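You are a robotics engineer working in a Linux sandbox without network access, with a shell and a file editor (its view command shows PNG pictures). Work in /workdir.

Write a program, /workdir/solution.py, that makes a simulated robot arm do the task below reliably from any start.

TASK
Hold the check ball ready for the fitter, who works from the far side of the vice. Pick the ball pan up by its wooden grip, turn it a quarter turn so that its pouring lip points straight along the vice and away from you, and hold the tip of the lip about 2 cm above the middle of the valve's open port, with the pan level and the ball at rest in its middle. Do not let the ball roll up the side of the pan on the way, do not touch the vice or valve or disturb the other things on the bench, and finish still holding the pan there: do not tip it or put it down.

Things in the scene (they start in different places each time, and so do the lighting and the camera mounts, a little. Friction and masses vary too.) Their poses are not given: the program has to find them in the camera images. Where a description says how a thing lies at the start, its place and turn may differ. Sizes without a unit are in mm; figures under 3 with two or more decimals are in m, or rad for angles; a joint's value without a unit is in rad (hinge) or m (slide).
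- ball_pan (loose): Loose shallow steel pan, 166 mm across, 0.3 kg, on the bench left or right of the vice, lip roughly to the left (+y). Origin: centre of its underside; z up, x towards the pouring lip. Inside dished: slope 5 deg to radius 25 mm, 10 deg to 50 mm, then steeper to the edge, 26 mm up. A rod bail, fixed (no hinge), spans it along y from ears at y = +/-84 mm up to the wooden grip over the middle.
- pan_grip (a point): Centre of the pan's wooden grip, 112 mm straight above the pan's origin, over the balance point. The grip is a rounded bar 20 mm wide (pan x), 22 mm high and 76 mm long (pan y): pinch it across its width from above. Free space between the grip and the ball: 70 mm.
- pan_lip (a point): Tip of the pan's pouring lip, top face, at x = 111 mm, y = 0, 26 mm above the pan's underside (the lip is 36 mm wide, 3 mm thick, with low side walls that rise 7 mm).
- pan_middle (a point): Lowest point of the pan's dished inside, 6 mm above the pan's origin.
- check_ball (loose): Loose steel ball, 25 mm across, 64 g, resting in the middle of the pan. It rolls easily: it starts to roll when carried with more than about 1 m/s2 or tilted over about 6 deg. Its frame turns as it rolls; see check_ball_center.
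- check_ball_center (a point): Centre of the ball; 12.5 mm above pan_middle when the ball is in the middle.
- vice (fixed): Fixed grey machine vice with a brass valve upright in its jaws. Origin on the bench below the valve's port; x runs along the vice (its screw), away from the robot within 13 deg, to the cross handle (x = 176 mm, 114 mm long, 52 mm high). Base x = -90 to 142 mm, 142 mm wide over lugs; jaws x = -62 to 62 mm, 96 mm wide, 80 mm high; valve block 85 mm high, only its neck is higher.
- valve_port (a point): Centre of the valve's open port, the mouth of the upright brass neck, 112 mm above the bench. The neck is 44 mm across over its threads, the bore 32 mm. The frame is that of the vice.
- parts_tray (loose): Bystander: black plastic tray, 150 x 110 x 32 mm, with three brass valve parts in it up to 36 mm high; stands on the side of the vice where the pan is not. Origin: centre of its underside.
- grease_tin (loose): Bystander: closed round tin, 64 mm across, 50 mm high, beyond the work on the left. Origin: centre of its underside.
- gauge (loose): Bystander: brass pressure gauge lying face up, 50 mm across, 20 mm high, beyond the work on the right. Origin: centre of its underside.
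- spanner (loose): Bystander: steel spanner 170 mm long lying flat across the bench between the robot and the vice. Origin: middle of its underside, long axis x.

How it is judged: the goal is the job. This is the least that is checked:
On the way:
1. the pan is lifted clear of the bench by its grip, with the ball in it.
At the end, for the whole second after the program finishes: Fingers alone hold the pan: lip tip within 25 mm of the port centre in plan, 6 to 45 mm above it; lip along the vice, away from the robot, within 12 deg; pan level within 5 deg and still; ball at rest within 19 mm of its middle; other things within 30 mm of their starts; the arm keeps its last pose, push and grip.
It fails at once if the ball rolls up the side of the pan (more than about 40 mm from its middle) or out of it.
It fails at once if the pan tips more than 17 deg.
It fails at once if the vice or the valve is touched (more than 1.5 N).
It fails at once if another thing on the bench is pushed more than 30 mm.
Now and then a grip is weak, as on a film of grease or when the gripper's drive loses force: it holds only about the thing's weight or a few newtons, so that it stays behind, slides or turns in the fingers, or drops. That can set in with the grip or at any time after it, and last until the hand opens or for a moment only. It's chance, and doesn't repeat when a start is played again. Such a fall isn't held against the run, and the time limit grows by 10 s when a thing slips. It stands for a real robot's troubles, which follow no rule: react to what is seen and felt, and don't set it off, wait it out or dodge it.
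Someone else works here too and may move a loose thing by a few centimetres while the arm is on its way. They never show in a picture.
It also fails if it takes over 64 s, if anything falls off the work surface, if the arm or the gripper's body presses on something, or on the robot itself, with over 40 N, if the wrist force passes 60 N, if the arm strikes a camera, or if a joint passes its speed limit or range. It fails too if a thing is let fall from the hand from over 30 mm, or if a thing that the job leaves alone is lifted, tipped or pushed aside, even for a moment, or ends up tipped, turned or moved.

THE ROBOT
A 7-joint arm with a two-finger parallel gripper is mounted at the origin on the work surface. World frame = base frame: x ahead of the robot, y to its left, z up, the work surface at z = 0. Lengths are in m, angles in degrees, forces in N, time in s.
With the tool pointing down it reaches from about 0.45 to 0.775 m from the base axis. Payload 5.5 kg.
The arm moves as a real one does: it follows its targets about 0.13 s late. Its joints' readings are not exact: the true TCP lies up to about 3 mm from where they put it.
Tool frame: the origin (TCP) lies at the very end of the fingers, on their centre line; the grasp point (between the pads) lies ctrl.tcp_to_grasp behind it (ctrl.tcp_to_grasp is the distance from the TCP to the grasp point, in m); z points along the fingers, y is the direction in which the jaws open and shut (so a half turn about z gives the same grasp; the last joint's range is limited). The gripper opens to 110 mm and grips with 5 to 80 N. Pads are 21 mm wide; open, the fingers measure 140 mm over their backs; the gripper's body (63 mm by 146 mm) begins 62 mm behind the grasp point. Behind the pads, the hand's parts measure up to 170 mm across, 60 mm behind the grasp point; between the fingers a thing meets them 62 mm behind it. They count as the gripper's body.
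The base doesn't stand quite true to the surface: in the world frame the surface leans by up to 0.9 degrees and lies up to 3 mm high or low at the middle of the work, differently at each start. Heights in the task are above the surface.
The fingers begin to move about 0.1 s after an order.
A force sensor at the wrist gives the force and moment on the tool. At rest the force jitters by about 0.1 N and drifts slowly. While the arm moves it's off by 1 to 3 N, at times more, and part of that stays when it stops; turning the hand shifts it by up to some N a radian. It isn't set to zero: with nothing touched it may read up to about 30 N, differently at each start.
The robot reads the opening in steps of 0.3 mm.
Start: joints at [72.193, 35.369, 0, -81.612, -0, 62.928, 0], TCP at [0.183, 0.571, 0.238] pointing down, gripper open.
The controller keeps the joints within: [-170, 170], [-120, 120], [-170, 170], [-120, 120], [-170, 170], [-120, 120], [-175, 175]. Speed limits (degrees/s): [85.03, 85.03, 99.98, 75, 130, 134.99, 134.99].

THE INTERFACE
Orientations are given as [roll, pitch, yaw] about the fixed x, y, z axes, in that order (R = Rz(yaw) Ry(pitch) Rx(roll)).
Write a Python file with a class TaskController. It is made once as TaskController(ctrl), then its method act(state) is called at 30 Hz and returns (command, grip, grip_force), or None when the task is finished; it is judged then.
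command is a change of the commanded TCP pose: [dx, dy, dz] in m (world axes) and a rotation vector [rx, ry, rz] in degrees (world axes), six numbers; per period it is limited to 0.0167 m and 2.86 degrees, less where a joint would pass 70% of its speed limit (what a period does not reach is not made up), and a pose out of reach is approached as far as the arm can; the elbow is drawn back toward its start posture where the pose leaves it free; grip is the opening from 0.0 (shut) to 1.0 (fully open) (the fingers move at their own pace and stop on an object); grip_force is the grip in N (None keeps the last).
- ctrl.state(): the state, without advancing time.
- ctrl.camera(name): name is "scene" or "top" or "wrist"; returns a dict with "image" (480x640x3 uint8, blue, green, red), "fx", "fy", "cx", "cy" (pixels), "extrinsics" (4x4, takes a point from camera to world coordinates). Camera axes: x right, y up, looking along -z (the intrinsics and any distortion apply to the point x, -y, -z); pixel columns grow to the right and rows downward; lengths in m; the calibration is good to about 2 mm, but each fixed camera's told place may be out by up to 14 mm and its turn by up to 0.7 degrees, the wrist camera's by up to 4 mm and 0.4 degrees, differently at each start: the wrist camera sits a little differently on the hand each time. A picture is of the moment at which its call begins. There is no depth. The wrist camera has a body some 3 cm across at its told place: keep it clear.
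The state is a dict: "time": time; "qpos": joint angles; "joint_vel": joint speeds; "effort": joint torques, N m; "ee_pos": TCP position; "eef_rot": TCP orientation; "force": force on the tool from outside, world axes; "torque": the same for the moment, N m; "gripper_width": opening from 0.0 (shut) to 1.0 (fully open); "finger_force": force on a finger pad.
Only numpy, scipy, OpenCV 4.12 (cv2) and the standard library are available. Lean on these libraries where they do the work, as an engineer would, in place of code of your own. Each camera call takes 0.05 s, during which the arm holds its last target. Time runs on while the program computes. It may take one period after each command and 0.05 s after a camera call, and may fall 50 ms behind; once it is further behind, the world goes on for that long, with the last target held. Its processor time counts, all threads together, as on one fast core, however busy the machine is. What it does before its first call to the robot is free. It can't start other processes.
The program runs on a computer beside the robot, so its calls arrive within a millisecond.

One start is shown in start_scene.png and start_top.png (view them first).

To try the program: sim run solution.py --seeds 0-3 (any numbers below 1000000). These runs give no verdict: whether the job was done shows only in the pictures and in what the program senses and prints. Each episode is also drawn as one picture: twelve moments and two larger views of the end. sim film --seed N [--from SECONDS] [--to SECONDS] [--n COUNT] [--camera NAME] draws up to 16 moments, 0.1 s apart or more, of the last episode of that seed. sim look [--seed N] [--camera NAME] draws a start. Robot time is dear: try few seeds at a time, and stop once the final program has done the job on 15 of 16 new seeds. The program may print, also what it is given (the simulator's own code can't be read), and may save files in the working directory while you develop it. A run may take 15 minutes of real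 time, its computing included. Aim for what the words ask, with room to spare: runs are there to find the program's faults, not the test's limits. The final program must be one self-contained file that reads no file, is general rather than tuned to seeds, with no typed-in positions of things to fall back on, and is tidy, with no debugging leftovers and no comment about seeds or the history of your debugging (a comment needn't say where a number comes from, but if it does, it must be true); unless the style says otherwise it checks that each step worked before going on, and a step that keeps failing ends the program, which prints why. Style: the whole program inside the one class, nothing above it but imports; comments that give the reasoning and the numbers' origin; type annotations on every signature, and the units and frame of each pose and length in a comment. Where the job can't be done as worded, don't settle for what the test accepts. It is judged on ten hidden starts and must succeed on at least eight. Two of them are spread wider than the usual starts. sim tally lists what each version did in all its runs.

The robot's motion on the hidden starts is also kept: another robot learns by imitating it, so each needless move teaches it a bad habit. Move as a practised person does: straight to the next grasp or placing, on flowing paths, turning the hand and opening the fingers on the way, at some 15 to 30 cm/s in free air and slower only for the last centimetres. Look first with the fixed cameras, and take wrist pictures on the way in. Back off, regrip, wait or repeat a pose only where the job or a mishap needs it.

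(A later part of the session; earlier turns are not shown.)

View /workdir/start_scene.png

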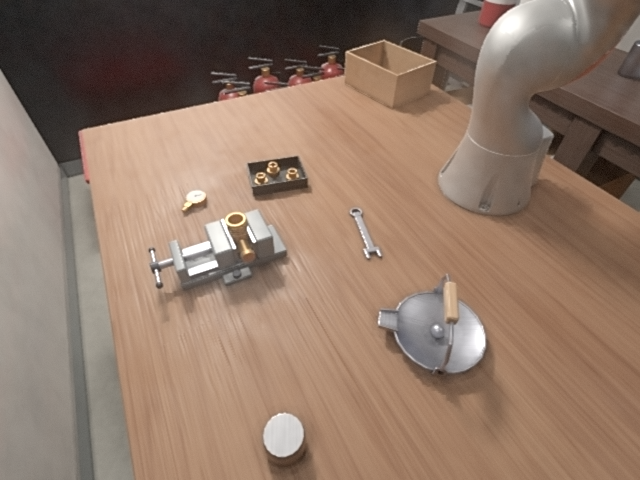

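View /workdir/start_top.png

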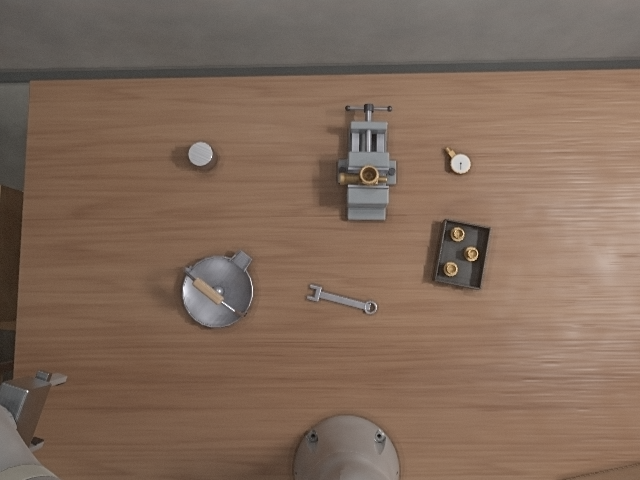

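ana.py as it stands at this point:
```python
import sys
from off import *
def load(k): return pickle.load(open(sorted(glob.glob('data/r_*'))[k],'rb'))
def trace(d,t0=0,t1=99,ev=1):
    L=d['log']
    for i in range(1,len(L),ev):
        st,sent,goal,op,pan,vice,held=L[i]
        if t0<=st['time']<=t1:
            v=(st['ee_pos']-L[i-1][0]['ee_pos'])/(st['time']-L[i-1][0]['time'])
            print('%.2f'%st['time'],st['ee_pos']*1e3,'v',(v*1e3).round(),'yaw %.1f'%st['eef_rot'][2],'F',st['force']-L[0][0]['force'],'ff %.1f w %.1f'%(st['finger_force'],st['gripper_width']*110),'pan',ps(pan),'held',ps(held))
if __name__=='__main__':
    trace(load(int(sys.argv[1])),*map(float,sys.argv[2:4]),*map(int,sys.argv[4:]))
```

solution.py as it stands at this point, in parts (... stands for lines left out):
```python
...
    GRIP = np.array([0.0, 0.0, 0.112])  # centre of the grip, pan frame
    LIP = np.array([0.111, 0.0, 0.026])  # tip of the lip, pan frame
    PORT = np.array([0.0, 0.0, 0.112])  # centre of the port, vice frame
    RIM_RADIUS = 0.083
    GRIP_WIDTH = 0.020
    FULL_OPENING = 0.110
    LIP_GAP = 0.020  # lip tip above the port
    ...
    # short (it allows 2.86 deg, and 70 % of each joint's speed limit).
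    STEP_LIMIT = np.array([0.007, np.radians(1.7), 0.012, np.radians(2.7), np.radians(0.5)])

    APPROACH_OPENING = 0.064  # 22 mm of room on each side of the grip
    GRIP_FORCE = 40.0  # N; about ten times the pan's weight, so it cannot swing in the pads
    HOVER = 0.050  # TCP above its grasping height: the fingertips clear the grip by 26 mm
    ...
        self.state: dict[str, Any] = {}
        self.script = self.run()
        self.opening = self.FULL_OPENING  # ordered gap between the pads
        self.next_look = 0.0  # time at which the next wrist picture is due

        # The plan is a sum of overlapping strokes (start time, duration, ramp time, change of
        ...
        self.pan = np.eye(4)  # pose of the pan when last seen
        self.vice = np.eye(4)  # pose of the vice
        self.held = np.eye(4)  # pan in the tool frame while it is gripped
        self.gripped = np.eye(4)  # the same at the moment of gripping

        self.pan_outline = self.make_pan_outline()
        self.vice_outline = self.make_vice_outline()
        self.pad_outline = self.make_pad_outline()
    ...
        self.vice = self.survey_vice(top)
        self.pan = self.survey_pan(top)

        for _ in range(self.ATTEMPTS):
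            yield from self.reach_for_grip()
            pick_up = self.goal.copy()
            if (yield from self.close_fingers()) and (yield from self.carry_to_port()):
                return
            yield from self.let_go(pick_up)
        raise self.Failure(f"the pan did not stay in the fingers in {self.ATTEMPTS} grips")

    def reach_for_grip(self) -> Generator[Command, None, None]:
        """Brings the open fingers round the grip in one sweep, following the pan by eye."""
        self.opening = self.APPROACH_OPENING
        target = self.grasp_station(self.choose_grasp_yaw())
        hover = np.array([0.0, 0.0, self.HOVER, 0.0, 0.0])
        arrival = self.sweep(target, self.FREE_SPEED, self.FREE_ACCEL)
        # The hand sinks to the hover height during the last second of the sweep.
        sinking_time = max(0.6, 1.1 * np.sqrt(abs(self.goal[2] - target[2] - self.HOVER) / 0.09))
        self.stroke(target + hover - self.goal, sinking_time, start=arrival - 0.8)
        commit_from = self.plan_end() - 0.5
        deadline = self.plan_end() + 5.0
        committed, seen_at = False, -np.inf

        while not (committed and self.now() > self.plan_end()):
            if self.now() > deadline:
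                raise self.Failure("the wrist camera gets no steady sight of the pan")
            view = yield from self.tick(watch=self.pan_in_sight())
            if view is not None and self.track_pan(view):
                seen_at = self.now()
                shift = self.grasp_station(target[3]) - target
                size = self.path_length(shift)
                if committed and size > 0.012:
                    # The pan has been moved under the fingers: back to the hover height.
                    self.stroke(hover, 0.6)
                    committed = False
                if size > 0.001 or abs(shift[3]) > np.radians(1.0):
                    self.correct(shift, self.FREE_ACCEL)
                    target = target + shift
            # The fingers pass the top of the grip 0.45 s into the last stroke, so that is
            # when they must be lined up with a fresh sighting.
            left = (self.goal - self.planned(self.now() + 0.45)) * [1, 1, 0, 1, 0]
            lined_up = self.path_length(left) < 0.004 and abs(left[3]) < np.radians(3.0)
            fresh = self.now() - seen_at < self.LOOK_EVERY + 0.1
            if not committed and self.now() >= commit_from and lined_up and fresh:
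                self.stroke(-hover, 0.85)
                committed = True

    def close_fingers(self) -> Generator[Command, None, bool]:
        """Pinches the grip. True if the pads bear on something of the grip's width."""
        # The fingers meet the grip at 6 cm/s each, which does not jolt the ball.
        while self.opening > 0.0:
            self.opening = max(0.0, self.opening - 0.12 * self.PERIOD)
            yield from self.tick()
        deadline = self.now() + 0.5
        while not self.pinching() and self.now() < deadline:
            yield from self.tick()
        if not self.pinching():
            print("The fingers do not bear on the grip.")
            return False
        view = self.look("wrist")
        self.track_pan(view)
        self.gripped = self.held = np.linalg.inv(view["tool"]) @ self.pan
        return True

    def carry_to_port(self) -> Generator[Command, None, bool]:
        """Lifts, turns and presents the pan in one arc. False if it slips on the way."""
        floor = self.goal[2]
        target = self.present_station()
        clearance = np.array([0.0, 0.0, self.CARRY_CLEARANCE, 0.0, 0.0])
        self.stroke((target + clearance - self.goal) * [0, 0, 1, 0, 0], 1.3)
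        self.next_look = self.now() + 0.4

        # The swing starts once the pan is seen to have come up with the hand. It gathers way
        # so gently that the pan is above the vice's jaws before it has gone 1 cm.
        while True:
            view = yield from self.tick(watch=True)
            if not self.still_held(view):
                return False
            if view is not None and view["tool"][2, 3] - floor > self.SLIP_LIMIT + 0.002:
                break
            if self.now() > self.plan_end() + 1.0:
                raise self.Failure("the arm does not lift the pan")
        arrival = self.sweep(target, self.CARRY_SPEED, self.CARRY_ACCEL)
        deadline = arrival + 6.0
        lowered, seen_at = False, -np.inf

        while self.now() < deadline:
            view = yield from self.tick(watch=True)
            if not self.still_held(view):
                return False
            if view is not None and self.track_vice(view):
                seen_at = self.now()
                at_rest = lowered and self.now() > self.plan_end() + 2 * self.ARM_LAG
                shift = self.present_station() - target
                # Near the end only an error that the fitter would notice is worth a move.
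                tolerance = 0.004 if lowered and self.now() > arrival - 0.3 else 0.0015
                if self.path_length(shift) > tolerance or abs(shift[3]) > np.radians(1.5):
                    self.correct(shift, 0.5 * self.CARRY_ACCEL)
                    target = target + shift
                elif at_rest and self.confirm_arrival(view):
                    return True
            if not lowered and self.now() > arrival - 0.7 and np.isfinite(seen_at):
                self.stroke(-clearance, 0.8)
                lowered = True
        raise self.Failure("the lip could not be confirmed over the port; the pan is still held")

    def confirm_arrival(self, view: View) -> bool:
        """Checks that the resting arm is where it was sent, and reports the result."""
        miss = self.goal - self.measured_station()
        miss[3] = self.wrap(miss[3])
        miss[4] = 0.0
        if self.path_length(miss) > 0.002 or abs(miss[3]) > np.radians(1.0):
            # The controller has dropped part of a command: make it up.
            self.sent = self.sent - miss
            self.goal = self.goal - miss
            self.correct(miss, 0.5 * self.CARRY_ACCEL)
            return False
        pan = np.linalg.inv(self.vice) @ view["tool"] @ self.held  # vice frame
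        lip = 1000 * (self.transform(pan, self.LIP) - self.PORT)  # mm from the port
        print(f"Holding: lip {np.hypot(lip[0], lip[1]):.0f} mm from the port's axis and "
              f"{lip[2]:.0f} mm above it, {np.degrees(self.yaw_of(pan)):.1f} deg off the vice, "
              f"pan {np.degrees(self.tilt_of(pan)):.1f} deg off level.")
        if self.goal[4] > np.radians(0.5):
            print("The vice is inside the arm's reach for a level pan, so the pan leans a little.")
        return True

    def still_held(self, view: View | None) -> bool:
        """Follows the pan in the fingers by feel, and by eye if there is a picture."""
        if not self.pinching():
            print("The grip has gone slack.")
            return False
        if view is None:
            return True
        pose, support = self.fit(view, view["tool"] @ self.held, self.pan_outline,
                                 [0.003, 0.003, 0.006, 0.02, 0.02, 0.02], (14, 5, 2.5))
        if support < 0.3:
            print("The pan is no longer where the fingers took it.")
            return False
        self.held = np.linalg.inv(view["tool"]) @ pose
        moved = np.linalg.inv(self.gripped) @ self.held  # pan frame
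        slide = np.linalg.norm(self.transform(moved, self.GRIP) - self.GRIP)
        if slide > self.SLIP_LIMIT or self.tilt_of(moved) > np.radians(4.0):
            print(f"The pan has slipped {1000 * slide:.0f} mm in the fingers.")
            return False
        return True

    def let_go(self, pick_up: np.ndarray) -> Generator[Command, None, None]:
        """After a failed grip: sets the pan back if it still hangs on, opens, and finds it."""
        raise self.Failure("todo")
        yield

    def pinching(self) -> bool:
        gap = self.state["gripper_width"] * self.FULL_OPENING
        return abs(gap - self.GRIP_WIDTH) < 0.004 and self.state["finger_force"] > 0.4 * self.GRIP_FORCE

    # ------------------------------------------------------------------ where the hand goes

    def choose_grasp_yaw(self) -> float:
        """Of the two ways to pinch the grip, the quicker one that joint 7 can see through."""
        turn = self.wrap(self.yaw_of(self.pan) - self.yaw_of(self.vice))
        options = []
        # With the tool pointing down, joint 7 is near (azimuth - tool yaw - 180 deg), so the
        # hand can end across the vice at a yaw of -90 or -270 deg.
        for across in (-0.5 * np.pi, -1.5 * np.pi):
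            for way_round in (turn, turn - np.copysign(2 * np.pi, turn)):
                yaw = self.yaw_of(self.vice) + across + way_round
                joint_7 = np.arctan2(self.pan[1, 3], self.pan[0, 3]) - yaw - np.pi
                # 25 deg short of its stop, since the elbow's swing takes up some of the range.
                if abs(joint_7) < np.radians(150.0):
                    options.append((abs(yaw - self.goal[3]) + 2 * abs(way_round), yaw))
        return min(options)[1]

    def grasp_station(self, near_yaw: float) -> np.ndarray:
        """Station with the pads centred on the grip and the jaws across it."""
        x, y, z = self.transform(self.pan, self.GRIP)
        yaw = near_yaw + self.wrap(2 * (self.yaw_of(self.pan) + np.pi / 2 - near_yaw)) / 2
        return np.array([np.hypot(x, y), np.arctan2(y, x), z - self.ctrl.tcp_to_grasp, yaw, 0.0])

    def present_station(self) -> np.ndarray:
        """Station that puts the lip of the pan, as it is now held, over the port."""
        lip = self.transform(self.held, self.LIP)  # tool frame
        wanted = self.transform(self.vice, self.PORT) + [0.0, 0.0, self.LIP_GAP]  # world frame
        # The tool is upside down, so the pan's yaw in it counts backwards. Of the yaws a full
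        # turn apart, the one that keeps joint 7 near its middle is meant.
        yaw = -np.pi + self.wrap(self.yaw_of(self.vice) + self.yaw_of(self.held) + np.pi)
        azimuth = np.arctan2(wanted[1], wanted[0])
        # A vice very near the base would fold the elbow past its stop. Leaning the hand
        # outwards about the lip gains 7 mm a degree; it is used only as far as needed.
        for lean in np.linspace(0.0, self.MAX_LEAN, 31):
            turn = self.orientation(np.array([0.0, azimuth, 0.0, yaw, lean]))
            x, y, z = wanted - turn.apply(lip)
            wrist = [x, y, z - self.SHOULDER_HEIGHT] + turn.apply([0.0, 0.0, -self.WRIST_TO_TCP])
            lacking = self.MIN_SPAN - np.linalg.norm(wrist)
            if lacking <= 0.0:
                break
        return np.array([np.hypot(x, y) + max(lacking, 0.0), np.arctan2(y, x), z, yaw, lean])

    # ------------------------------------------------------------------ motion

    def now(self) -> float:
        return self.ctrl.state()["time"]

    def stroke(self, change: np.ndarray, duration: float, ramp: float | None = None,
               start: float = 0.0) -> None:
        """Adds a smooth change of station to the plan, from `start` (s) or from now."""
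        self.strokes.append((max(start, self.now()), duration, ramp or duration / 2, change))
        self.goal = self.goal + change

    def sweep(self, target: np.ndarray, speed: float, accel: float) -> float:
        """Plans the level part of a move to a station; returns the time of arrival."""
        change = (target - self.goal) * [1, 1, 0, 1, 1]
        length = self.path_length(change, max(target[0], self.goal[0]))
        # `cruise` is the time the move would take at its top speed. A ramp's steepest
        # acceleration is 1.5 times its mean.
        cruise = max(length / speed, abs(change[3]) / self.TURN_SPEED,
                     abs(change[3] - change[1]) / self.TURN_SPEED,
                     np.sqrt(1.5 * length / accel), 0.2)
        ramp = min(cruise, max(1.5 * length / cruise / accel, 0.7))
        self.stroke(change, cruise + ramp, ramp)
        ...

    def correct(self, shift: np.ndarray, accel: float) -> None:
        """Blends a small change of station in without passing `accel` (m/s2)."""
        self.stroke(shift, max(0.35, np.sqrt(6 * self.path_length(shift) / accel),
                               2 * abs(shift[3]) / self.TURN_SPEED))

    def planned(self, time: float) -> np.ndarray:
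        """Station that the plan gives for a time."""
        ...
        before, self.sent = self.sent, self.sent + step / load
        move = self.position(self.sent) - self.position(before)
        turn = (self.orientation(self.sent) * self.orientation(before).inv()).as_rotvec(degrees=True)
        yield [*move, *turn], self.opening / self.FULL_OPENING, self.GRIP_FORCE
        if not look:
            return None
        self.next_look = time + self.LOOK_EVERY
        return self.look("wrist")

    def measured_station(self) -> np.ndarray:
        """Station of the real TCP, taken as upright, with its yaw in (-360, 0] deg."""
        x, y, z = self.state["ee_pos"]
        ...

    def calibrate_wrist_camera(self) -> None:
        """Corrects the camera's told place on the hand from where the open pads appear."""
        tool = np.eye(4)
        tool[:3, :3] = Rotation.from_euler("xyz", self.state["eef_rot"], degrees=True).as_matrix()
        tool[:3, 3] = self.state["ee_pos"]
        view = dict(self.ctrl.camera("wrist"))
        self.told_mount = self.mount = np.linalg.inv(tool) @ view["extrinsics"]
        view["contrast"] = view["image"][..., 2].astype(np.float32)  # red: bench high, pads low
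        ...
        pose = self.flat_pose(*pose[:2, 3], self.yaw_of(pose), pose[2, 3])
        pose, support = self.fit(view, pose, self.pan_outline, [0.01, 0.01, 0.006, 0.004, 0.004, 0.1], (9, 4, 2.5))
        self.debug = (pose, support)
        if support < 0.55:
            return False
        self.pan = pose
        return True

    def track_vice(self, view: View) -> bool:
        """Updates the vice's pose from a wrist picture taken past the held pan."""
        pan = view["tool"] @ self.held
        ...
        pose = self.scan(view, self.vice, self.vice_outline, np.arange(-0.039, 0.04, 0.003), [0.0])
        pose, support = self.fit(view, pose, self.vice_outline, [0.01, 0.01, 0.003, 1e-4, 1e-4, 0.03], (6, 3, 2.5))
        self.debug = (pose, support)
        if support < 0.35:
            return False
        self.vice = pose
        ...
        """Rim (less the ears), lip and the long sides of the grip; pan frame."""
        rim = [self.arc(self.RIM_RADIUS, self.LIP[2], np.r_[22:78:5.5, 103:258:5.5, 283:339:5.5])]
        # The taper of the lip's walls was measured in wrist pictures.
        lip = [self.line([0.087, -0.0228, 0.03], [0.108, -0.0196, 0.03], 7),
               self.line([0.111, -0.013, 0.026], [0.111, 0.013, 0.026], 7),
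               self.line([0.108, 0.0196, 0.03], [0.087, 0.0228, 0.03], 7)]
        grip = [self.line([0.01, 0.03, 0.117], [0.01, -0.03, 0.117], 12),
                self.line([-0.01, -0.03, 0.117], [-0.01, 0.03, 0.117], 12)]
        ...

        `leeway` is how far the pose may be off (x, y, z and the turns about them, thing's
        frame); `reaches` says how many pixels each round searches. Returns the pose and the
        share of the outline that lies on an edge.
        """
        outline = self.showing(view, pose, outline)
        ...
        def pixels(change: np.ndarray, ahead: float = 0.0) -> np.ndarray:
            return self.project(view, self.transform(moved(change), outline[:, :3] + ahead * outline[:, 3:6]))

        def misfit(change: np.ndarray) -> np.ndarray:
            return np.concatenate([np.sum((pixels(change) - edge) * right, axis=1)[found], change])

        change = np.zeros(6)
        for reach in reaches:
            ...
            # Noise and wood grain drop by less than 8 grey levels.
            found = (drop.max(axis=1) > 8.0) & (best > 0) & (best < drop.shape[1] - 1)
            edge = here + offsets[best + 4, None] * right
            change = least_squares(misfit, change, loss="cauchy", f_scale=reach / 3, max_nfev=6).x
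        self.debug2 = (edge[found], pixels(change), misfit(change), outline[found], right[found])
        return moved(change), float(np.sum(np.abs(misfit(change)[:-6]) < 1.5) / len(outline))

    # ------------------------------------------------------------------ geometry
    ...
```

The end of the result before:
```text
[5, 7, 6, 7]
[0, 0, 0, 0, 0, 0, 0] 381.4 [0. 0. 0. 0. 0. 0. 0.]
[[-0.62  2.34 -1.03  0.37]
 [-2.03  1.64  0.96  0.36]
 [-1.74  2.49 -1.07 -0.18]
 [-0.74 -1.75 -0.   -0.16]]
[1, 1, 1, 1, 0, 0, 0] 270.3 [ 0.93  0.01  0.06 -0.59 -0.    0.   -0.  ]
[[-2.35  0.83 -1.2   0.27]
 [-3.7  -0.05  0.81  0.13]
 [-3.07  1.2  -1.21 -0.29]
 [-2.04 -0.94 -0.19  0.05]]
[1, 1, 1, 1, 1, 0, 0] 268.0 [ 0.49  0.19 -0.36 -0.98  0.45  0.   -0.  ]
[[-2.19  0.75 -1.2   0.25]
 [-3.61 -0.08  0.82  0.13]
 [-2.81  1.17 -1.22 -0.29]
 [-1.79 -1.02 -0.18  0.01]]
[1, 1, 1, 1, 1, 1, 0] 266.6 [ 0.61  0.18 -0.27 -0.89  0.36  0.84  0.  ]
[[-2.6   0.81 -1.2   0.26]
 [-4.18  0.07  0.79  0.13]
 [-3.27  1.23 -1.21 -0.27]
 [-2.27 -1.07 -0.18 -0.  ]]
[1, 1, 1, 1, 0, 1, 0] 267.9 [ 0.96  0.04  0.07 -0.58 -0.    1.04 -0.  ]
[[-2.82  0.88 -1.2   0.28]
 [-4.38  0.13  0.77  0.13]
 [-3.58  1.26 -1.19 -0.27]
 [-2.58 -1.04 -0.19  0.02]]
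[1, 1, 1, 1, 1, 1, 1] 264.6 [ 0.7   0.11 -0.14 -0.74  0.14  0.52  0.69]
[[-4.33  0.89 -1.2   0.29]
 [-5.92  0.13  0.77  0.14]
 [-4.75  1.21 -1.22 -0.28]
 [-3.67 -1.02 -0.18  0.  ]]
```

```bash
cd /workdir; python3 - <<'E'
s=open('solution.py').read()
def rep(a,b):
    global s
    assert s.count(a)==1,(s.count(a),a); s=s.replace(a,b)
a=s.index('        for _ in range(self.ATTEMPTS):'); b=s.index('    # ------------------------------------------------------------------ where the hand goes')
s=s[:a]+'''        for _ in range(self.ATTEMPTS):
            if not (yield from self.reach_for_grip()):
                continue
            pick_up = self.goal.copy()
            if (yield from self.close_fingers()) and (yield from self.carry_to_port()):
                return
            yield from self.set_back(pick_up)
            yield from self.let_go()
        raise self.Failure(f"no lasting hold on the pan in {self.ATTEMPTS} attempts")

    def reach_for_grip(self) -> Generator[Command, None, bool]:
        """Brings the open fingers round the grip in one sweep, following the pan by eye.

        False if the pan is moved or touched at the last moment.
        """
        self.opening, self.force = self.APPROACH_OPENING, self.GRIP_FORCE
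        target = self.grasp_station(self.choose_grasp_yaw())
        if not self.lined_up(target - self.goal, self.FINGER_ROOM):
            yield from self.rise_to(target[2] + self.HOVER)
        arrival = self.sweep(target, self.FREE_SPEED, self.FREE_ACCEL)
        # The hand sinks to the hover height as the sweep ends.
        spare = self.goal[2] - target[2] - self.HOVER
        if spare > 0.0:
            duration = self.stroke_time(spare, self.FREE_ACCEL) + 0.1
            self.stroke(-spare * self.UP, duration, start=arrival - 0.7 * duration)
        descend_from = self.plan_end() - 0.5
        deadline = self.plan_end() + 4.0
        descending, seen_at, free_force = False, -np.inf, 0.0

        # The fingers take 0.4 s to reach the grip, so they may start before the hand rests.
        while not (descending and self.now() > self.plan_end() - 0.15):
            if self.now() > deadline:
                raise self.Failure("the wrist camera gets no steady sight of the pan")
            view = yield from self.tick(watch=self.pan_in_sight())
            shift = np.zeros(5)
            if view is not None and self.track_pan(view):
                seen_at = self.now()
                shift = self.grasp_station(target[3]) - target
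            if descending and (not self.lined_up(shift, self.FINGER_ROOM)
                               or self.state["force"][2] - free_force > self.CONTACT_FORCE):
                print("The pan is not where the fingers were going; starting again from above.")
                self.halt(0.1)
                yield from self.rise_to(target[2] + self.HOVER)
                return False
            if not self.lined_up(shift, 0.002 if descending else 0.001):
                self.correct(shift, self.FREE_ACCEL)
                target = target + shift
            # The fingers pass the top of the grip about 0.45 s into the last stroke, so by
            # then they must be over a place where the pan has just been seen.
            to_go = (self.goal - self.planned(self.now() + 0.45)) * self.LEVEL
            if (not descending and self.now() >= descend_from and self.lined_up(to_go, 0.004)
                    and self.now() - seen_at < 1.5 * self.LOOK_EVERY):
                self.stroke(target - self.goal, self.stroke_time(self.goal[2] - target[2], 0.4))
                descending, free_force = True, self.state["force"][2]
        return True

    def close_fingers(self) -> Generator[Command, None, bool]:
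        """Pinches the grip and notes how the pan sits in the hand. False if it is not held."""
        deadline = self.now() + 1.2
        while not self.pinching() and self.now() < deadline:
            # Each finger meets the grip at 6 cm/s, which does not jolt the ball.
            self.opening = max(0.0, self.opening - 0.12 * self.PERIOD)
            yield from self.tick()
        self.opening = 0.0
        view = self.look("wrist")
        seen = self.track_pan(view)
        self.gripped = self.held = np.linalg.inv(view["tool"]) @ self.pan
        if not (seen and self.pinching()):
            print("The fingers have no firm hold of the grip.")
            return False
        return True

    def carry_to_port(self) -> Generator[Command, None, bool]:
        """Lifts, turns and presents the pan in one arc. False if it slips on the way."""
        floor = self.goal[2]
        target = self.present_station()
        self.stroke((target[2] + self.CARRY_CLEARANCE - floor) * self.UP, self.LIFT_TIME)
        self.next_look = self.now() + 0.48  # the hand has risen 1 cm by then

        # The swing starts once the pan is seen to have come up with the hand. It gathers way
        # so gently that the pan is above the vice's jaws before it has gone 1 cm.
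        while True:
            view = yield from self.tick(watch=True)
            if not self.still_held(view):
                return False
            if view is not None and view["tool"][2, 3] - floor > self.SLIP_LIMIT + 0.002:
                break
            if self.now() > self.plan_end() + 1.0:
                raise self.Failure("the arm does not lift the pan")
        arrival = self.sweep(target, self.CARRY_SPEED, self.CARRY_ACCEL)
        lowered, sighted = False, False

        while self.now() < arrival + 6.0:
            view = yield from self.tick(watch=True)
            if not self.still_held(view):
                return False
            if view is not None and self.track_vice(view):
                sighted = True
                at_rest = lowered and self.now() > self.plan_end() + self.ARM_LAG
                shift = self.present_station() - target
                # At the end only an error that the fitter would notice is worth a move.
                if not self.lined_up(shift, 0.004 if self.now() > arrival - 0.3 else 0.0015):
                    self.correct(shift, 0.5 * self.CARRY_ACCEL)
                    target = target + shift
                elif at_rest and self.creep < 0.0015 and self.confirm_arrival(view):
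                    return True
            if sighted and not lowered and self.now() > arrival - 0.7:
                self.stroke(-self.CARRY_CLEARANCE * self.UP, 0.8)
                lowered = True
        raise self.Failure("the lip could not be confirmed over the port; the pan is still held")

    def confirm_arrival(self, view: View) -> bool:
        """Checks that the resting arm is where it was sent, and reports the result."""
        miss = (self.goal - self.measured_station()) * [1, 1, 1, 1, 0]
        if not self.lined_up(miss, 0.002):
            # The controller has dropped part of a command: make it up.
            self.sent, self.goal = self.sent - miss, self.goal - miss
            self.correct(miss, 0.5 * self.CARRY_ACCEL)
            return False
        pan = np.linalg.inv(self.vice) @ view["tool"] @ self.held  # vice frame
        lip = 1000 * (self.transform(pan, self.LIP) - self.PORT)  # mm from the port
        print(f"Holding: lip {np.hypot(lip[0], lip[1]):.1f} mm from the port's axis and "
              f"{lip[2]:.1f} mm above it, {np.degrees(self.yaw_of(pan)):.1f} deg off the vice, "
              f"pan {np.degrees(self.tilt_of(pan)):.1f} deg off level.")
        if self.goal[4] > 0.0:
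            print("The vice is too near the base for a level pan, so the pan leans a little.")
        return True

    def still_held(self, view: View | None) -> bool:
        """Follows the pan in the fingers by feel, and by eye if there is a picture."""
        if not self.pinching():
            print("The grip has gone slack.")
            return False
        if view is None:
            return True
        if not self.track_held_pan(view):
            print("The pan is no longer where the fingers took it.")
            return False
        slip = self.dish_distance(self.gripped, self.held)
        if slip > 0.5 * self.SLIP_LIMIT:
            self.force = self.FULL_FORCE
        if slip > self.SLIP_LIMIT:
            print(f"The pan has slipped {1000 * slip:.0f} mm in the fingers.")
            return False
        return True

    def set_back(self, pick_up: np.ndarray) -> Generator[Command, None, None]:
        """Takes a badly held pan back to where it stood, the one place known to be free.

        Ends as soon as the pan is on the bench or has left the fingers. Leaves in self.pan
        where it is then to be expected.
        """
        self.force = self.FULL_FORCE
        # From full carrying speed, 0.6 s of braking stays below the ball's limit.
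        moving = not self.lined_up((self.sent - pick_up) * self.LEVEL, 0.005)
        self.halt(0.6 if moving else 0.15)
        braked, planned, touchdown = self.plan_end(), False, 0.0
        free_force = self.state["force"][2]
        last_held = self.tool_pose() @ self.held

        while self.grip_between_pads():
            last_held = self.tool_pose() @ self.held
            if (last_held[2, 3] - self.pan[2, 3] < 0.003
                    or self.state["force"][2] - free_force > self.CONTACT_FORCE
                    or (planned and self.now() > self.plan_end() + 2 * self.ARM_LAG)):
                self.halt(0.1)
                break
            if not planned and self.now() > braked - 0.1:
                # The carry in reverse. It stops 1 mm short, since a pan pressed onto the
                # bench by a grip that has recovered would take the full force of the arm.
                arrival = self.sweep(pick_up, self.CARRY_SPEED, self.CARRY_ACCEL)
                touchdown = self.pan[2, 3] + self.held[2, 3] + 0.001  # height of the TCP
                drop = self.goal[2] - touchdown
                self.stroke(-drop * self.UP, self.stroke_time(drop, self.CARRY_ACCEL),
                            start=arrival - 0.7)
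                planned = True
            view = yield from self.tick(watch=True)
            if view is not None and self.track_held_pan(view) and planned:
                sag = self.pan[2, 3] + self.held[2, 3] + 0.001 - touchdown
                self.correct(sag * self.UP, self.CARRY_ACCEL)
                touchdown += sag
        else:
            print("The pan has left the fingers.")
            self.halt(0.3 if moving else 0.15)
        self.pan = self.flat_pose(*last_held[:2, 3], self.yaw_of(last_held), self.pan[2, 3])

    def let_go(self) -> Generator[Command, None, None]:
        """Opens the hand and, coming no lower, makes sure that the pan stands on the bench."""
        self.opening = self.APPROACH_OPENING
        self.next_look = self.now() + 0.3  # the fingers are open and a fall is over by then
        while self.now() < self.plan_end():
            yield from self.tick()
        over_pan = self.grasp_station(self.goal[3])
        if self.goal[2] > over_pan[2] + self.HOVER:
            self.sweep(over_pan, self.FREE_SPEED, self.FREE_ACCEL)
        deadline = max(self.now(), self.plan_end()) + 2.0
        while self.now() < deadline:
            view = yield from self.tick(watch=True)
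            if view is not None and self.track_pan(view):
                return
        raise self.Failure("after the slip the pan is not standing level on the bench")

    def grip_between_pads(self) -> bool:
        return abs(self.state["gripper_width"] * self.FULL_OPENING - self.GRIP_WIDTH) < 0.004

    def pinching(self) -> bool:
        return self.grip_between_pads() and self.state["finger_force"] > 0.4 * self.GRIP_FORCE

    def dish_distance(self, one: np.ndarray, other: np.ndarray) -> float:
        """How far apart two pan poses put the centre of the rim, which is what the camera
        measures best. Swinging 4 deg in the pads moves it as much as sliding 6 mm."""
        centre = self.LIP * [0, 0, 1]
        return float(np.linalg.norm(self.transform(one, centre) - self.transform(other, centre)))

'''+s[b:]
rep('''    RIM_RADIUS = 0.083
''','''    RIM_RADIUS = 0.0839  # the stated 83 mm plus the rolled edge, measured in wrist pictures
''')
rep("0.0228, 0.03], [0.108, -0.0196","0.0222, 0.03], [0.108, -0.019"); rep("0.0196, 0.03], [0.087, 0.0228","0.019, 0.03], [0.087, 0.0222")
rep('''    HOVER =''','''    FULL_FORCE = 80.0  # N; the gripper's most, used once the pan begins to slip
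    CONTACT_FORCE = 10.0  # N; above the pan's weight plus the wrist sensor's error in motion
    FINGER_ROOM = 0.012  # misalignment up to which the open fingers may stay beside the grip
    LIFT_TIME = 1.3  # s for the 12 cm lift, which then peaks at 0.19 m/s
    HOVER =''')
rep('''    APPROACH_OPENING =''','''    UP = np.array([0.0, 0.0, 1.0, 0.0, 0.0])  # the vertical part of a station
    LEVEL = 1.0 - UP  # and the rest of it

    APPROACH_OPENING =''')
rep('''        self.next_look = 0.0 ''','''        self.force = self.GRIP_FORCE  # ordered grip, N
        self.next_look = 0.0 ''')
rep('''moment of gripping
''','''moment of gripping
        self.creep = 0.0  # how far the pan moved in the hand between the last two pictures
''')
rep("self.FULL_OPENING, self.GRIP_FORCE\n        if not look","self.FULL_OPENING, self.force\n        if not look")
rep("(target - self.goal) * [1, 1, 0, 1, 1]","(target - self.goal) * self.LEVEL")
rep('''        self.stroke(shift, max(0.35, np.sqrt(6 * self.path_length(shift) / accel),
                               2 * abs(shift[3]) / self.TURN_SPEED))
''','''        self.stroke(shift, max(self.stroke_time(self.path_length(shift), accel),
                               2 * abs(shift[3]) / self.TURN_SPEED))

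    @staticmethod
    def stroke_time(length: float, accel: float) -> float:
        """Duration (s) of a plain stroke, whose peak acceleration is 6 length / duration^2."""
        return max(0.35, np.sqrt(6 * abs(length) / accel))

    def rise_to(self, height: float) -> Generator[Command, None, None]:
        """Takes the TCP up to at least a height, and returns shortly before it is there."""
        rise = height - self.goal[2]
        if rise > 0.001:
            self.stroke(rise * self.UP, self.stroke_time(rise, self.FREE_ACCEL))
            while self.now() < self.plan_end() - 0.15:
                yield from self.tick()

    def lined_up(self, difference: np.ndarray, tolerance: float) -> bool:
        """Whether a difference of stations is within a length; a turn counts by how far it
        moves a point 8 cm out, such as the pan's rim."""
        return max(self.path_length(difference), 0.08 * abs(difference[3])) < tolerance
''')
rep("if not self.lined_up(target - self.goal, self.FINGER_ROOM):","if not self.lined_up((target - self.goal) * self.LEVEL, self.FINGER_ROOM):")
rep('''        tool = np.eye(4)
        tool[:3, :3] = Rotation.from_euler("xyz", self.state["eef_rot"], degrees=True).as_matrix()
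        tool[:3, 3] = self.state["ee_pos"]
''','''        tool = self.tool_pose()
''')
rep('''    def measured_station(''','''    def tool_pose(self) -> np.ndarray:
        tool = np.eye(4)
        tool[:3, :3] = Rotation.from_euler("xyz", self.state["eef_rot"], degrees=True).as_matrix()
        tool[:3, 3] = self.state["ee_pos"]
        return tool

    def measured_station(''')
rep('''    def track_vice(''','''    def track_held_pan(self, view: View) -> bool:
        """Updates the pan's place in the hand from a wrist picture; False if it is not there."""
        # The pads leave it free only to slide and to swing about its own x axis. That swing is
        # hard to tell from a sideways shift, so it starts from the gripped one each time.
        start = self.gripped.copy()
        centre = self.LIP * [0, 0, 1]
        start[:3, 3] += self.transform(self.held, centre) - self.transform(start, centre)
        pose, support = self.fit(view, view["tool"] @ start, self.pan_outline,
                                 [0.002, 0.006, 0.006, 0.004, 0.004, 0.01], (14, 5, 2.5))
        self.debug = (pose, support)
        if support < 0.4:
            return False
        before, self.held = self.held, np.linalg.inv(view["tool"]) @ pose
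        self.creep = self.dish_distance(before, self.held)
        return True

    def track_vice(''')
rep("if support < 0.35:","if support < 0.5:")
rep("if support < 0.55:","if support < 0.65:")
rep('''        def misfit(change: np.ndarray) -> np.ndarray:
            return np.concatenate([np.sum((pixels(change) - edge) * right, axis=1)[found], change])
''','''        def gaps(change: np.ndarray) -> np.ndarray:
            return np.sum((pixels(change) - edge) * right, axis=1)[found]

        def misfit(change: np.ndarray) -> np.ndarray:
            # The arctangent caps the pull of a wrong edge; the leeway keeps its full pull.
            return np.concatenate([0.4 * reach * np.arctan(gaps(change) / (0.4 * reach)), change])
''')
rep('''loss="cauchy", f_scale=reach / 3, max_nfev=6).x''','''ftol=1e-3, max_nfev=6).x''')
rep('''        return moved(change), float(np.sum(np.abs(misfit(change)[:-6]) < 1.5) / len(outline))''','''        in_view = max(np.sum(clear[:, len(offsets) // 2] > 0.5), len(outline) / 2)
        return moved(change), float(np.sum(np.abs(gaps(change)) < 1.5) / in_view)''')
rep("share of the outline that lies on an edge.","share of the outline in view (taken as half of it at least) that lies on an edge.")
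open('solution.py','w').write(s)
E
OMP_NUM_THREADS=1 python3 off.py 2>/dev/null | grep -v "False.* 0.0 "|tail -n +14; cat solution.py devtail.py > dev.py; sim run dev.py --seeds 0-1
```

```text
13 [-0.4  1.4  2.1] 40 0.2 0.024
14 [-1.9  0.2  1.2] 40 0.21 0.023
15 [ 0.4 -4.3  3. ] 40 0.2 0.032
                 vice True [647.6 -68.1   2.   -0.    0.  -11.7] 0.63 0.041
pan False [ 483.7 -297.6    9.3   -0.     0.1   87.7] 0.6 0.57 0.072
                 vice True [646.7 -73.7  -2.6  -0.   -0.  -12.8] 0.65 0.045
pan True [ 478.9 -303.8   -2.8    0.     0.3   88.7] 0.82 0.57 0.064
                 vice True [646.4 -74.6  -1.8  -0.   -0.  -12.1] 0.71 0.045
pan True [ 479.1 -304.    -1.1   -0.    -0.6   88.1] 0.9 0.53 0.069
                 vice False [643.9 -74.3  -0.    0.   -0.  -11.8] 0.32 0.034
pan True [ 479.1 -304.1   -1.2   -0.    -0.7   88.1] 0.91 0.51 0.072
                 vice False [644.  -73.9   0.   -0.    0.  -12.3] 0.33 0.041
pan True [ 479.  -304.1   -1.5   -0.    -0.8   88.1] 0.9 0.51 0.066
                 vice False [641.1 -73.5   0.   -0.    0.  -12.4] 0.21 0.038
pan True [ 478.9 -304.4   -1.8   -0.    -0.8   88.2] 0.87 0.57 0.056
                 vice False [638.2 -73.    0.1  -0.   -0.  -11.9] 0.06 0.044
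pan False [ 478.2 -305.    -2.8    0.     0.    86.5] 0.35 0.25 0.055
                 vice True [649.3 -75.6  -2.6   0.    0.  -11.6] 0.84 0.042
pan False [422.9 274.9   0.5  -0.    0.  135. ] 0.23 0.42 0.062
pan False [424.7 273.5   0.   -0.    0.  119.7] 0.23 0.58 0.061
pan False [428.4 268.4  -8.1  -0.   -0.1 136.4] 0.56 0.59 0.072
pan True [428.  270.3  -1.4   0.    0.  135.7] 0.91 0.48 0.058
pan True [428.4 269.2  -3.6   0.1   0.3 136.1] 0.81 0.39 0.057
                 vice False [493.6 -70.    0.2   0.    0.  -11.9] 0.15 0.037
pan True [428.4 269.1  -3.2   0.    0.6 135.8] 1.0 0.44 0.057
                 vice False [484.8 -68.8   0.1   0.    0.  -11.9] 0.36 0.04
pan True [428.4 269.3  -3.9   0.    0.5 135.7] 1.0 0.4 0.046
                 vice False [487.8 -69.2   0.1   0.    0.  -12. ] 0.36 0.023
pan True [428.2 269.6  -3.9   0.    0.5 135.6] 1.0 0.4 0.051
                 vice False [485.  -68.2   0.    0.    0.  -11.9] 0.36 0.039
pan True [427.9 269.7  -4.4   0.    0.5 135.6] 1.0 0.43 0.053
                 vice False [478.7 -66.6   0.1   0.    0.  -11.5] 0.35 0.037
pan True [427.6 269.8  -5.    0.    0.5 135.7] 0.95 0.51 0.049
                 vice False [451.8 -60.    0.1   0.    0.  -11.9] 0.15 0.035
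                 vice True [481.7 -70.3  -6.4  -0.    0.  -11.9] 0.69 0.039
seed 0: ran (10.93 s)
  peaks (forces smoothed over 0.04 s; joint_speed as a share of its limit): {'wrist_N': 6.27, 'joint_speed': 0.54}
  printed:
    Holding: lip 1.8 mm from the port's axis and 21.4 mm above it, -0.9 deg off the vice, pan 0.5 deg off level.
    /workdir/data/r_1799222267.29.pkl t=9.53 mount [-2.1  0.7  2. ] cpu max 0.130 vice z -3.2 pan z -1.4
seed 1: ran (11.03 s)
  peaks (forces smoothed over 0.04 s; joint_speed as a share of its limit): {'wrist_N': 5.39, 'joint_speed': 0.39}
  printed:
    Holding: lip 1.9 mm from the port's axis and 21.1 mm above it, -0.9 deg off the vice, pan 0.1 deg off level.
    /workdir/data/r_1799222268.25.pkl t=9.63 mount [-1.8 -3.3  1.2] cpu max 0.145 vice z -6.2 pan z -1.9
seed 0 drawn, picture: /workdir/pics/film_8_0.png
seed 1 drawn, picture: /workdir/pics/film_8_1.png
2 run
```

View /workdir/pics/film_8_0.png

```bash
cd /workdir; cat > replay.py <<'E'
from ana import *
def replay(k,verbose=True):
    d=load(k); c=C(); T=TC(c); T.told_mount=T.mount=d['mount']; o=[]; g=None
    for n,st,cam in d['pics'][1:]:
        if st['finger_force']<1 or n!='wrist': continue
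        T.state,c.cam=st,cam; v=T.look('wrist'); T.vice=cam['pre']['vice']; T.held=cam['pre']['held']
        if g is None: g=1; continue
        if g==1: T.gripped=T.held; g=2
        t=time.time(); T.track_held_pan(v); s1=T.debug[1]; im=draw(cam['image'],T,1); ok=T.track_vice(v); t=time.time()-t
        for u in T.debug2[0]: cv2.circle(im,u.round().astype(int),1,(0,0,255),-1)
        o.append(im[60:400])
        if verbose: print('%.2f'%st['time'],'held',ps(T.held),'%.2f'%s1,ok,ps(T.debug[0]),'%.2f'%T.debug[1],'%.3f'%t)
    return o
def motion(k):
    L=load(k)['log']; t=np.array([l[0]['time'] for l in L]); p=np.array([l[0]['ee_pos'] for l in L]); ff=np.array([l[0]['finger_force'] for l in L])
    v=np.diff(p,axis=0)/np.diff(t)[:,None]; tm=(t[1:]+t[:-1])/2; a=np.diff(v,axis=0)/np.diff(tm)[:,None]
    im=np.full((300,1500,3),255,np.uint8)
    for y in (0,.1,.2,.3): cv2.line(im,(0,int(290-y*850)),(1500,int(290-y*850)),(200,200,200))
    for x in range(15): cv2.line(im,(x*100,0),(x*100,300),(200,200,200))
    for tt,y,col in ((tm,np.linalg.norm(v,axis=1),(0,0,0)),(t[1:-1],np.hypot(a[:,0],a[:,1])*.2*(ff[1:-1]>1),(0,0,255)),(t,p[:,2],(255,0,0))):
        cv2.polylines(im,[np.c_[tt*100,290-y*850].astype(np.int32)],False,col)
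    return im
if __name__=='__main__':
    ks=list(map(int,sys.argv[1:])); o=[]
    for k in ks: o+=replay(k)[-6:]
    cv2.imwrite('m.png',np.vstack([np.hstack(o[i:i+3]) for i in range(0,len(o),3)]))
    cv2.imwrite('z.png',np.vstack([motion(k) for k in ks]))
E
OMP_NUM_THREADS=1 python3 replay.py -2 -1
```

View /workdir/m.png

View /workdir/z.png

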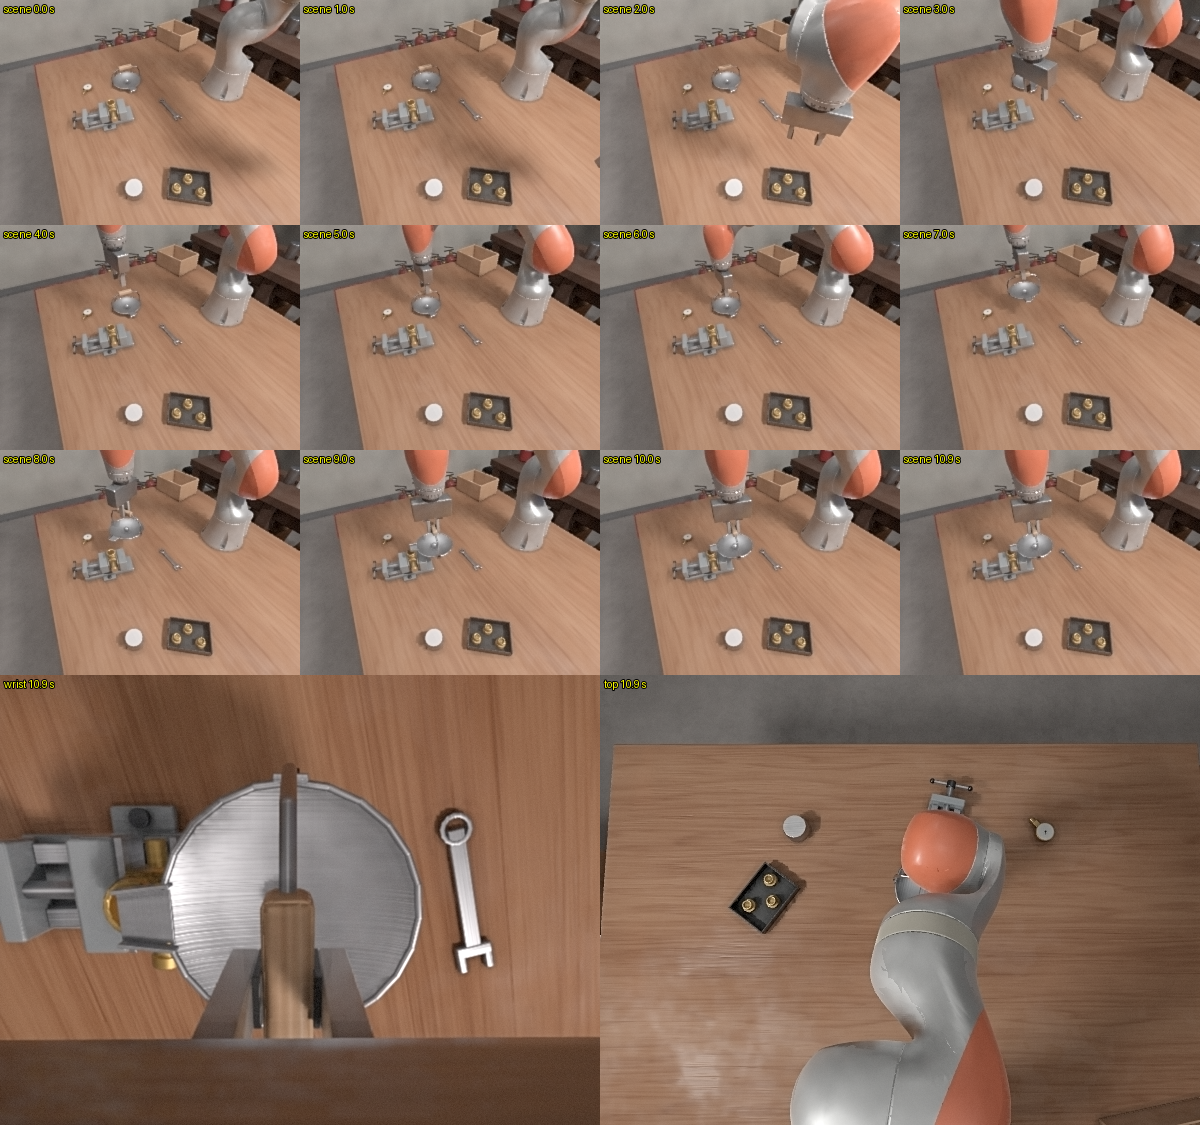

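```text
6.37 held [   0.2    1.4   99.7 -179.9    0.8   89.7] 0.90 False [ 636. -102.    0.    0.    0.  -12.] 0.00 0.065
6.68 held [   0.3    1.4   99.7 -179.9    0.8   89.8] 0.87 False [642.3 -73.8   0.1  -0.   -0.  -11.8] 0.12 0.076
7.00 held [   0.4    1.5   99.9 -179.9    0.8   89.7] 0.85 False [648.1 -74.7   0.   -0.    0.  -12.3] 0.36 0.070
7.32 held [   0.3    1.3  100.  -179.8    0.8   89.5] 0.88 False [646.7 -74.5  -0.    0.   -0.  -11.7] 0.42 0.060
7.63 held [   0.2    1.4   99.6 -179.9    0.8   89.6] 0.72 True [646.4 -74.8   0.5  -0.    0.  -11.7] 0.77 0.066
7.95 held [   1.2    1.1  100.4 -179.9    0.6   90.2] 0.73 True [646.8 -74.9  -0.2  -0.    0.  -11.7] 0.77 0.078
8.27 held [   1.1    1.   100.1 -179.9    0.5   90.1] 0.89 True [647.6 -74.9  -1.   -0.    0.  -11.8] 0.98 0.084
8.58 held [   0.5    0.8  100.  -179.8    0.5   89.7] 0.71 True [648.2 -74.6  -2.   -0.    0.  -12.2] 0.87 0.079
8.90 held [   0.4    0.8   99.7 -179.9    0.5   89.8] 0.77 True [649.7 -75.2  -3.5  -0.    0.  -11.8] 0.72 0.075
9.22 held [   0.4    0.9   99.4 -179.9    0.5   89.9] 0.80 True [650.1 -75.6  -3.8  -0.    0.  -11.6] 0.89 0.073
9.53 held [   0.3    0.9   99.6 -179.9    0.5   89.9] 0.80 True [649.8 -75.7  -3.2  -0.    0.  -11.5] 0.92 0.079
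6.15 held [  1.    0.1 101.1 179.9   0.5 -90.2] 0.89 False [462.  51.   0.   0.   0.  12.] 0.00 0.067
6.47 held [  0.5  -0.2 100.9 179.8   0.1 -89.8] 0.91 False [509.3  72.7   0.4  -0.    0.   10.9] 0.32 0.082
6.78 held [  0.9   0.2 101.2 179.8   0.6 -90.2] 0.86 False [512.6  74.    0.2  -0.    0.   11.5] 0.32 0.084
7.10 held [  0.8   0.4 101.  179.8   0.6 -90.2] 0.89 False [518.8  76.    0.1  -0.    0.   11.4] 0.36 0.081
7.42 held [  0.3   0.2 100.9 179.8  -0.  -89.8] 0.96 False [511.2  75.1   0.    0.    0.   11.4] 0.44 0.078
7.73 held [  0.    0.3 100.6 179.9  -0.1 -89.6] 0.96 True [511.   75.3  -0.9  -0.    0.   11.1] 0.75 0.079
8.05 held [  0.    0.2 100.6 179.9  -0.1 -89.6] 0.94 True [510.9  76.2  -2.3  -0.    0.   11.8] 0.68 0.077
8.37 held [ -0.2   0.1 100.8 179.9   0.  -89.5] 0.94 True [511.2  76.7  -5.1  -0.    0.   11.3] 0.61 0.101
8.68 held [ -0.3   0.1 100.7 179.9   0.1 -89.4] 0.96 True [511.   77.1  -4.7  -0.    0.   10.8] 0.64 0.101
9.00 held [ -0.2   0.  100.7 179.9   0.1 -89.5] 0.88 True [512.   76.7  -6.8  -0.    0.   11.2] 0.75 0.093
9.32 held [ -0.1   0.  100.7 179.9   0.1 -89.5] 0.93 True [513.1  76.9  -7.5  -0.    0.   11.1] 0.78 0.100
9.63 held [ -0.2   0.  100.8 179.9   0.1 -89.5] 0.94 True [513.   76.3  -6.2   0.    0.   12.1] 0.74 0.091
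```

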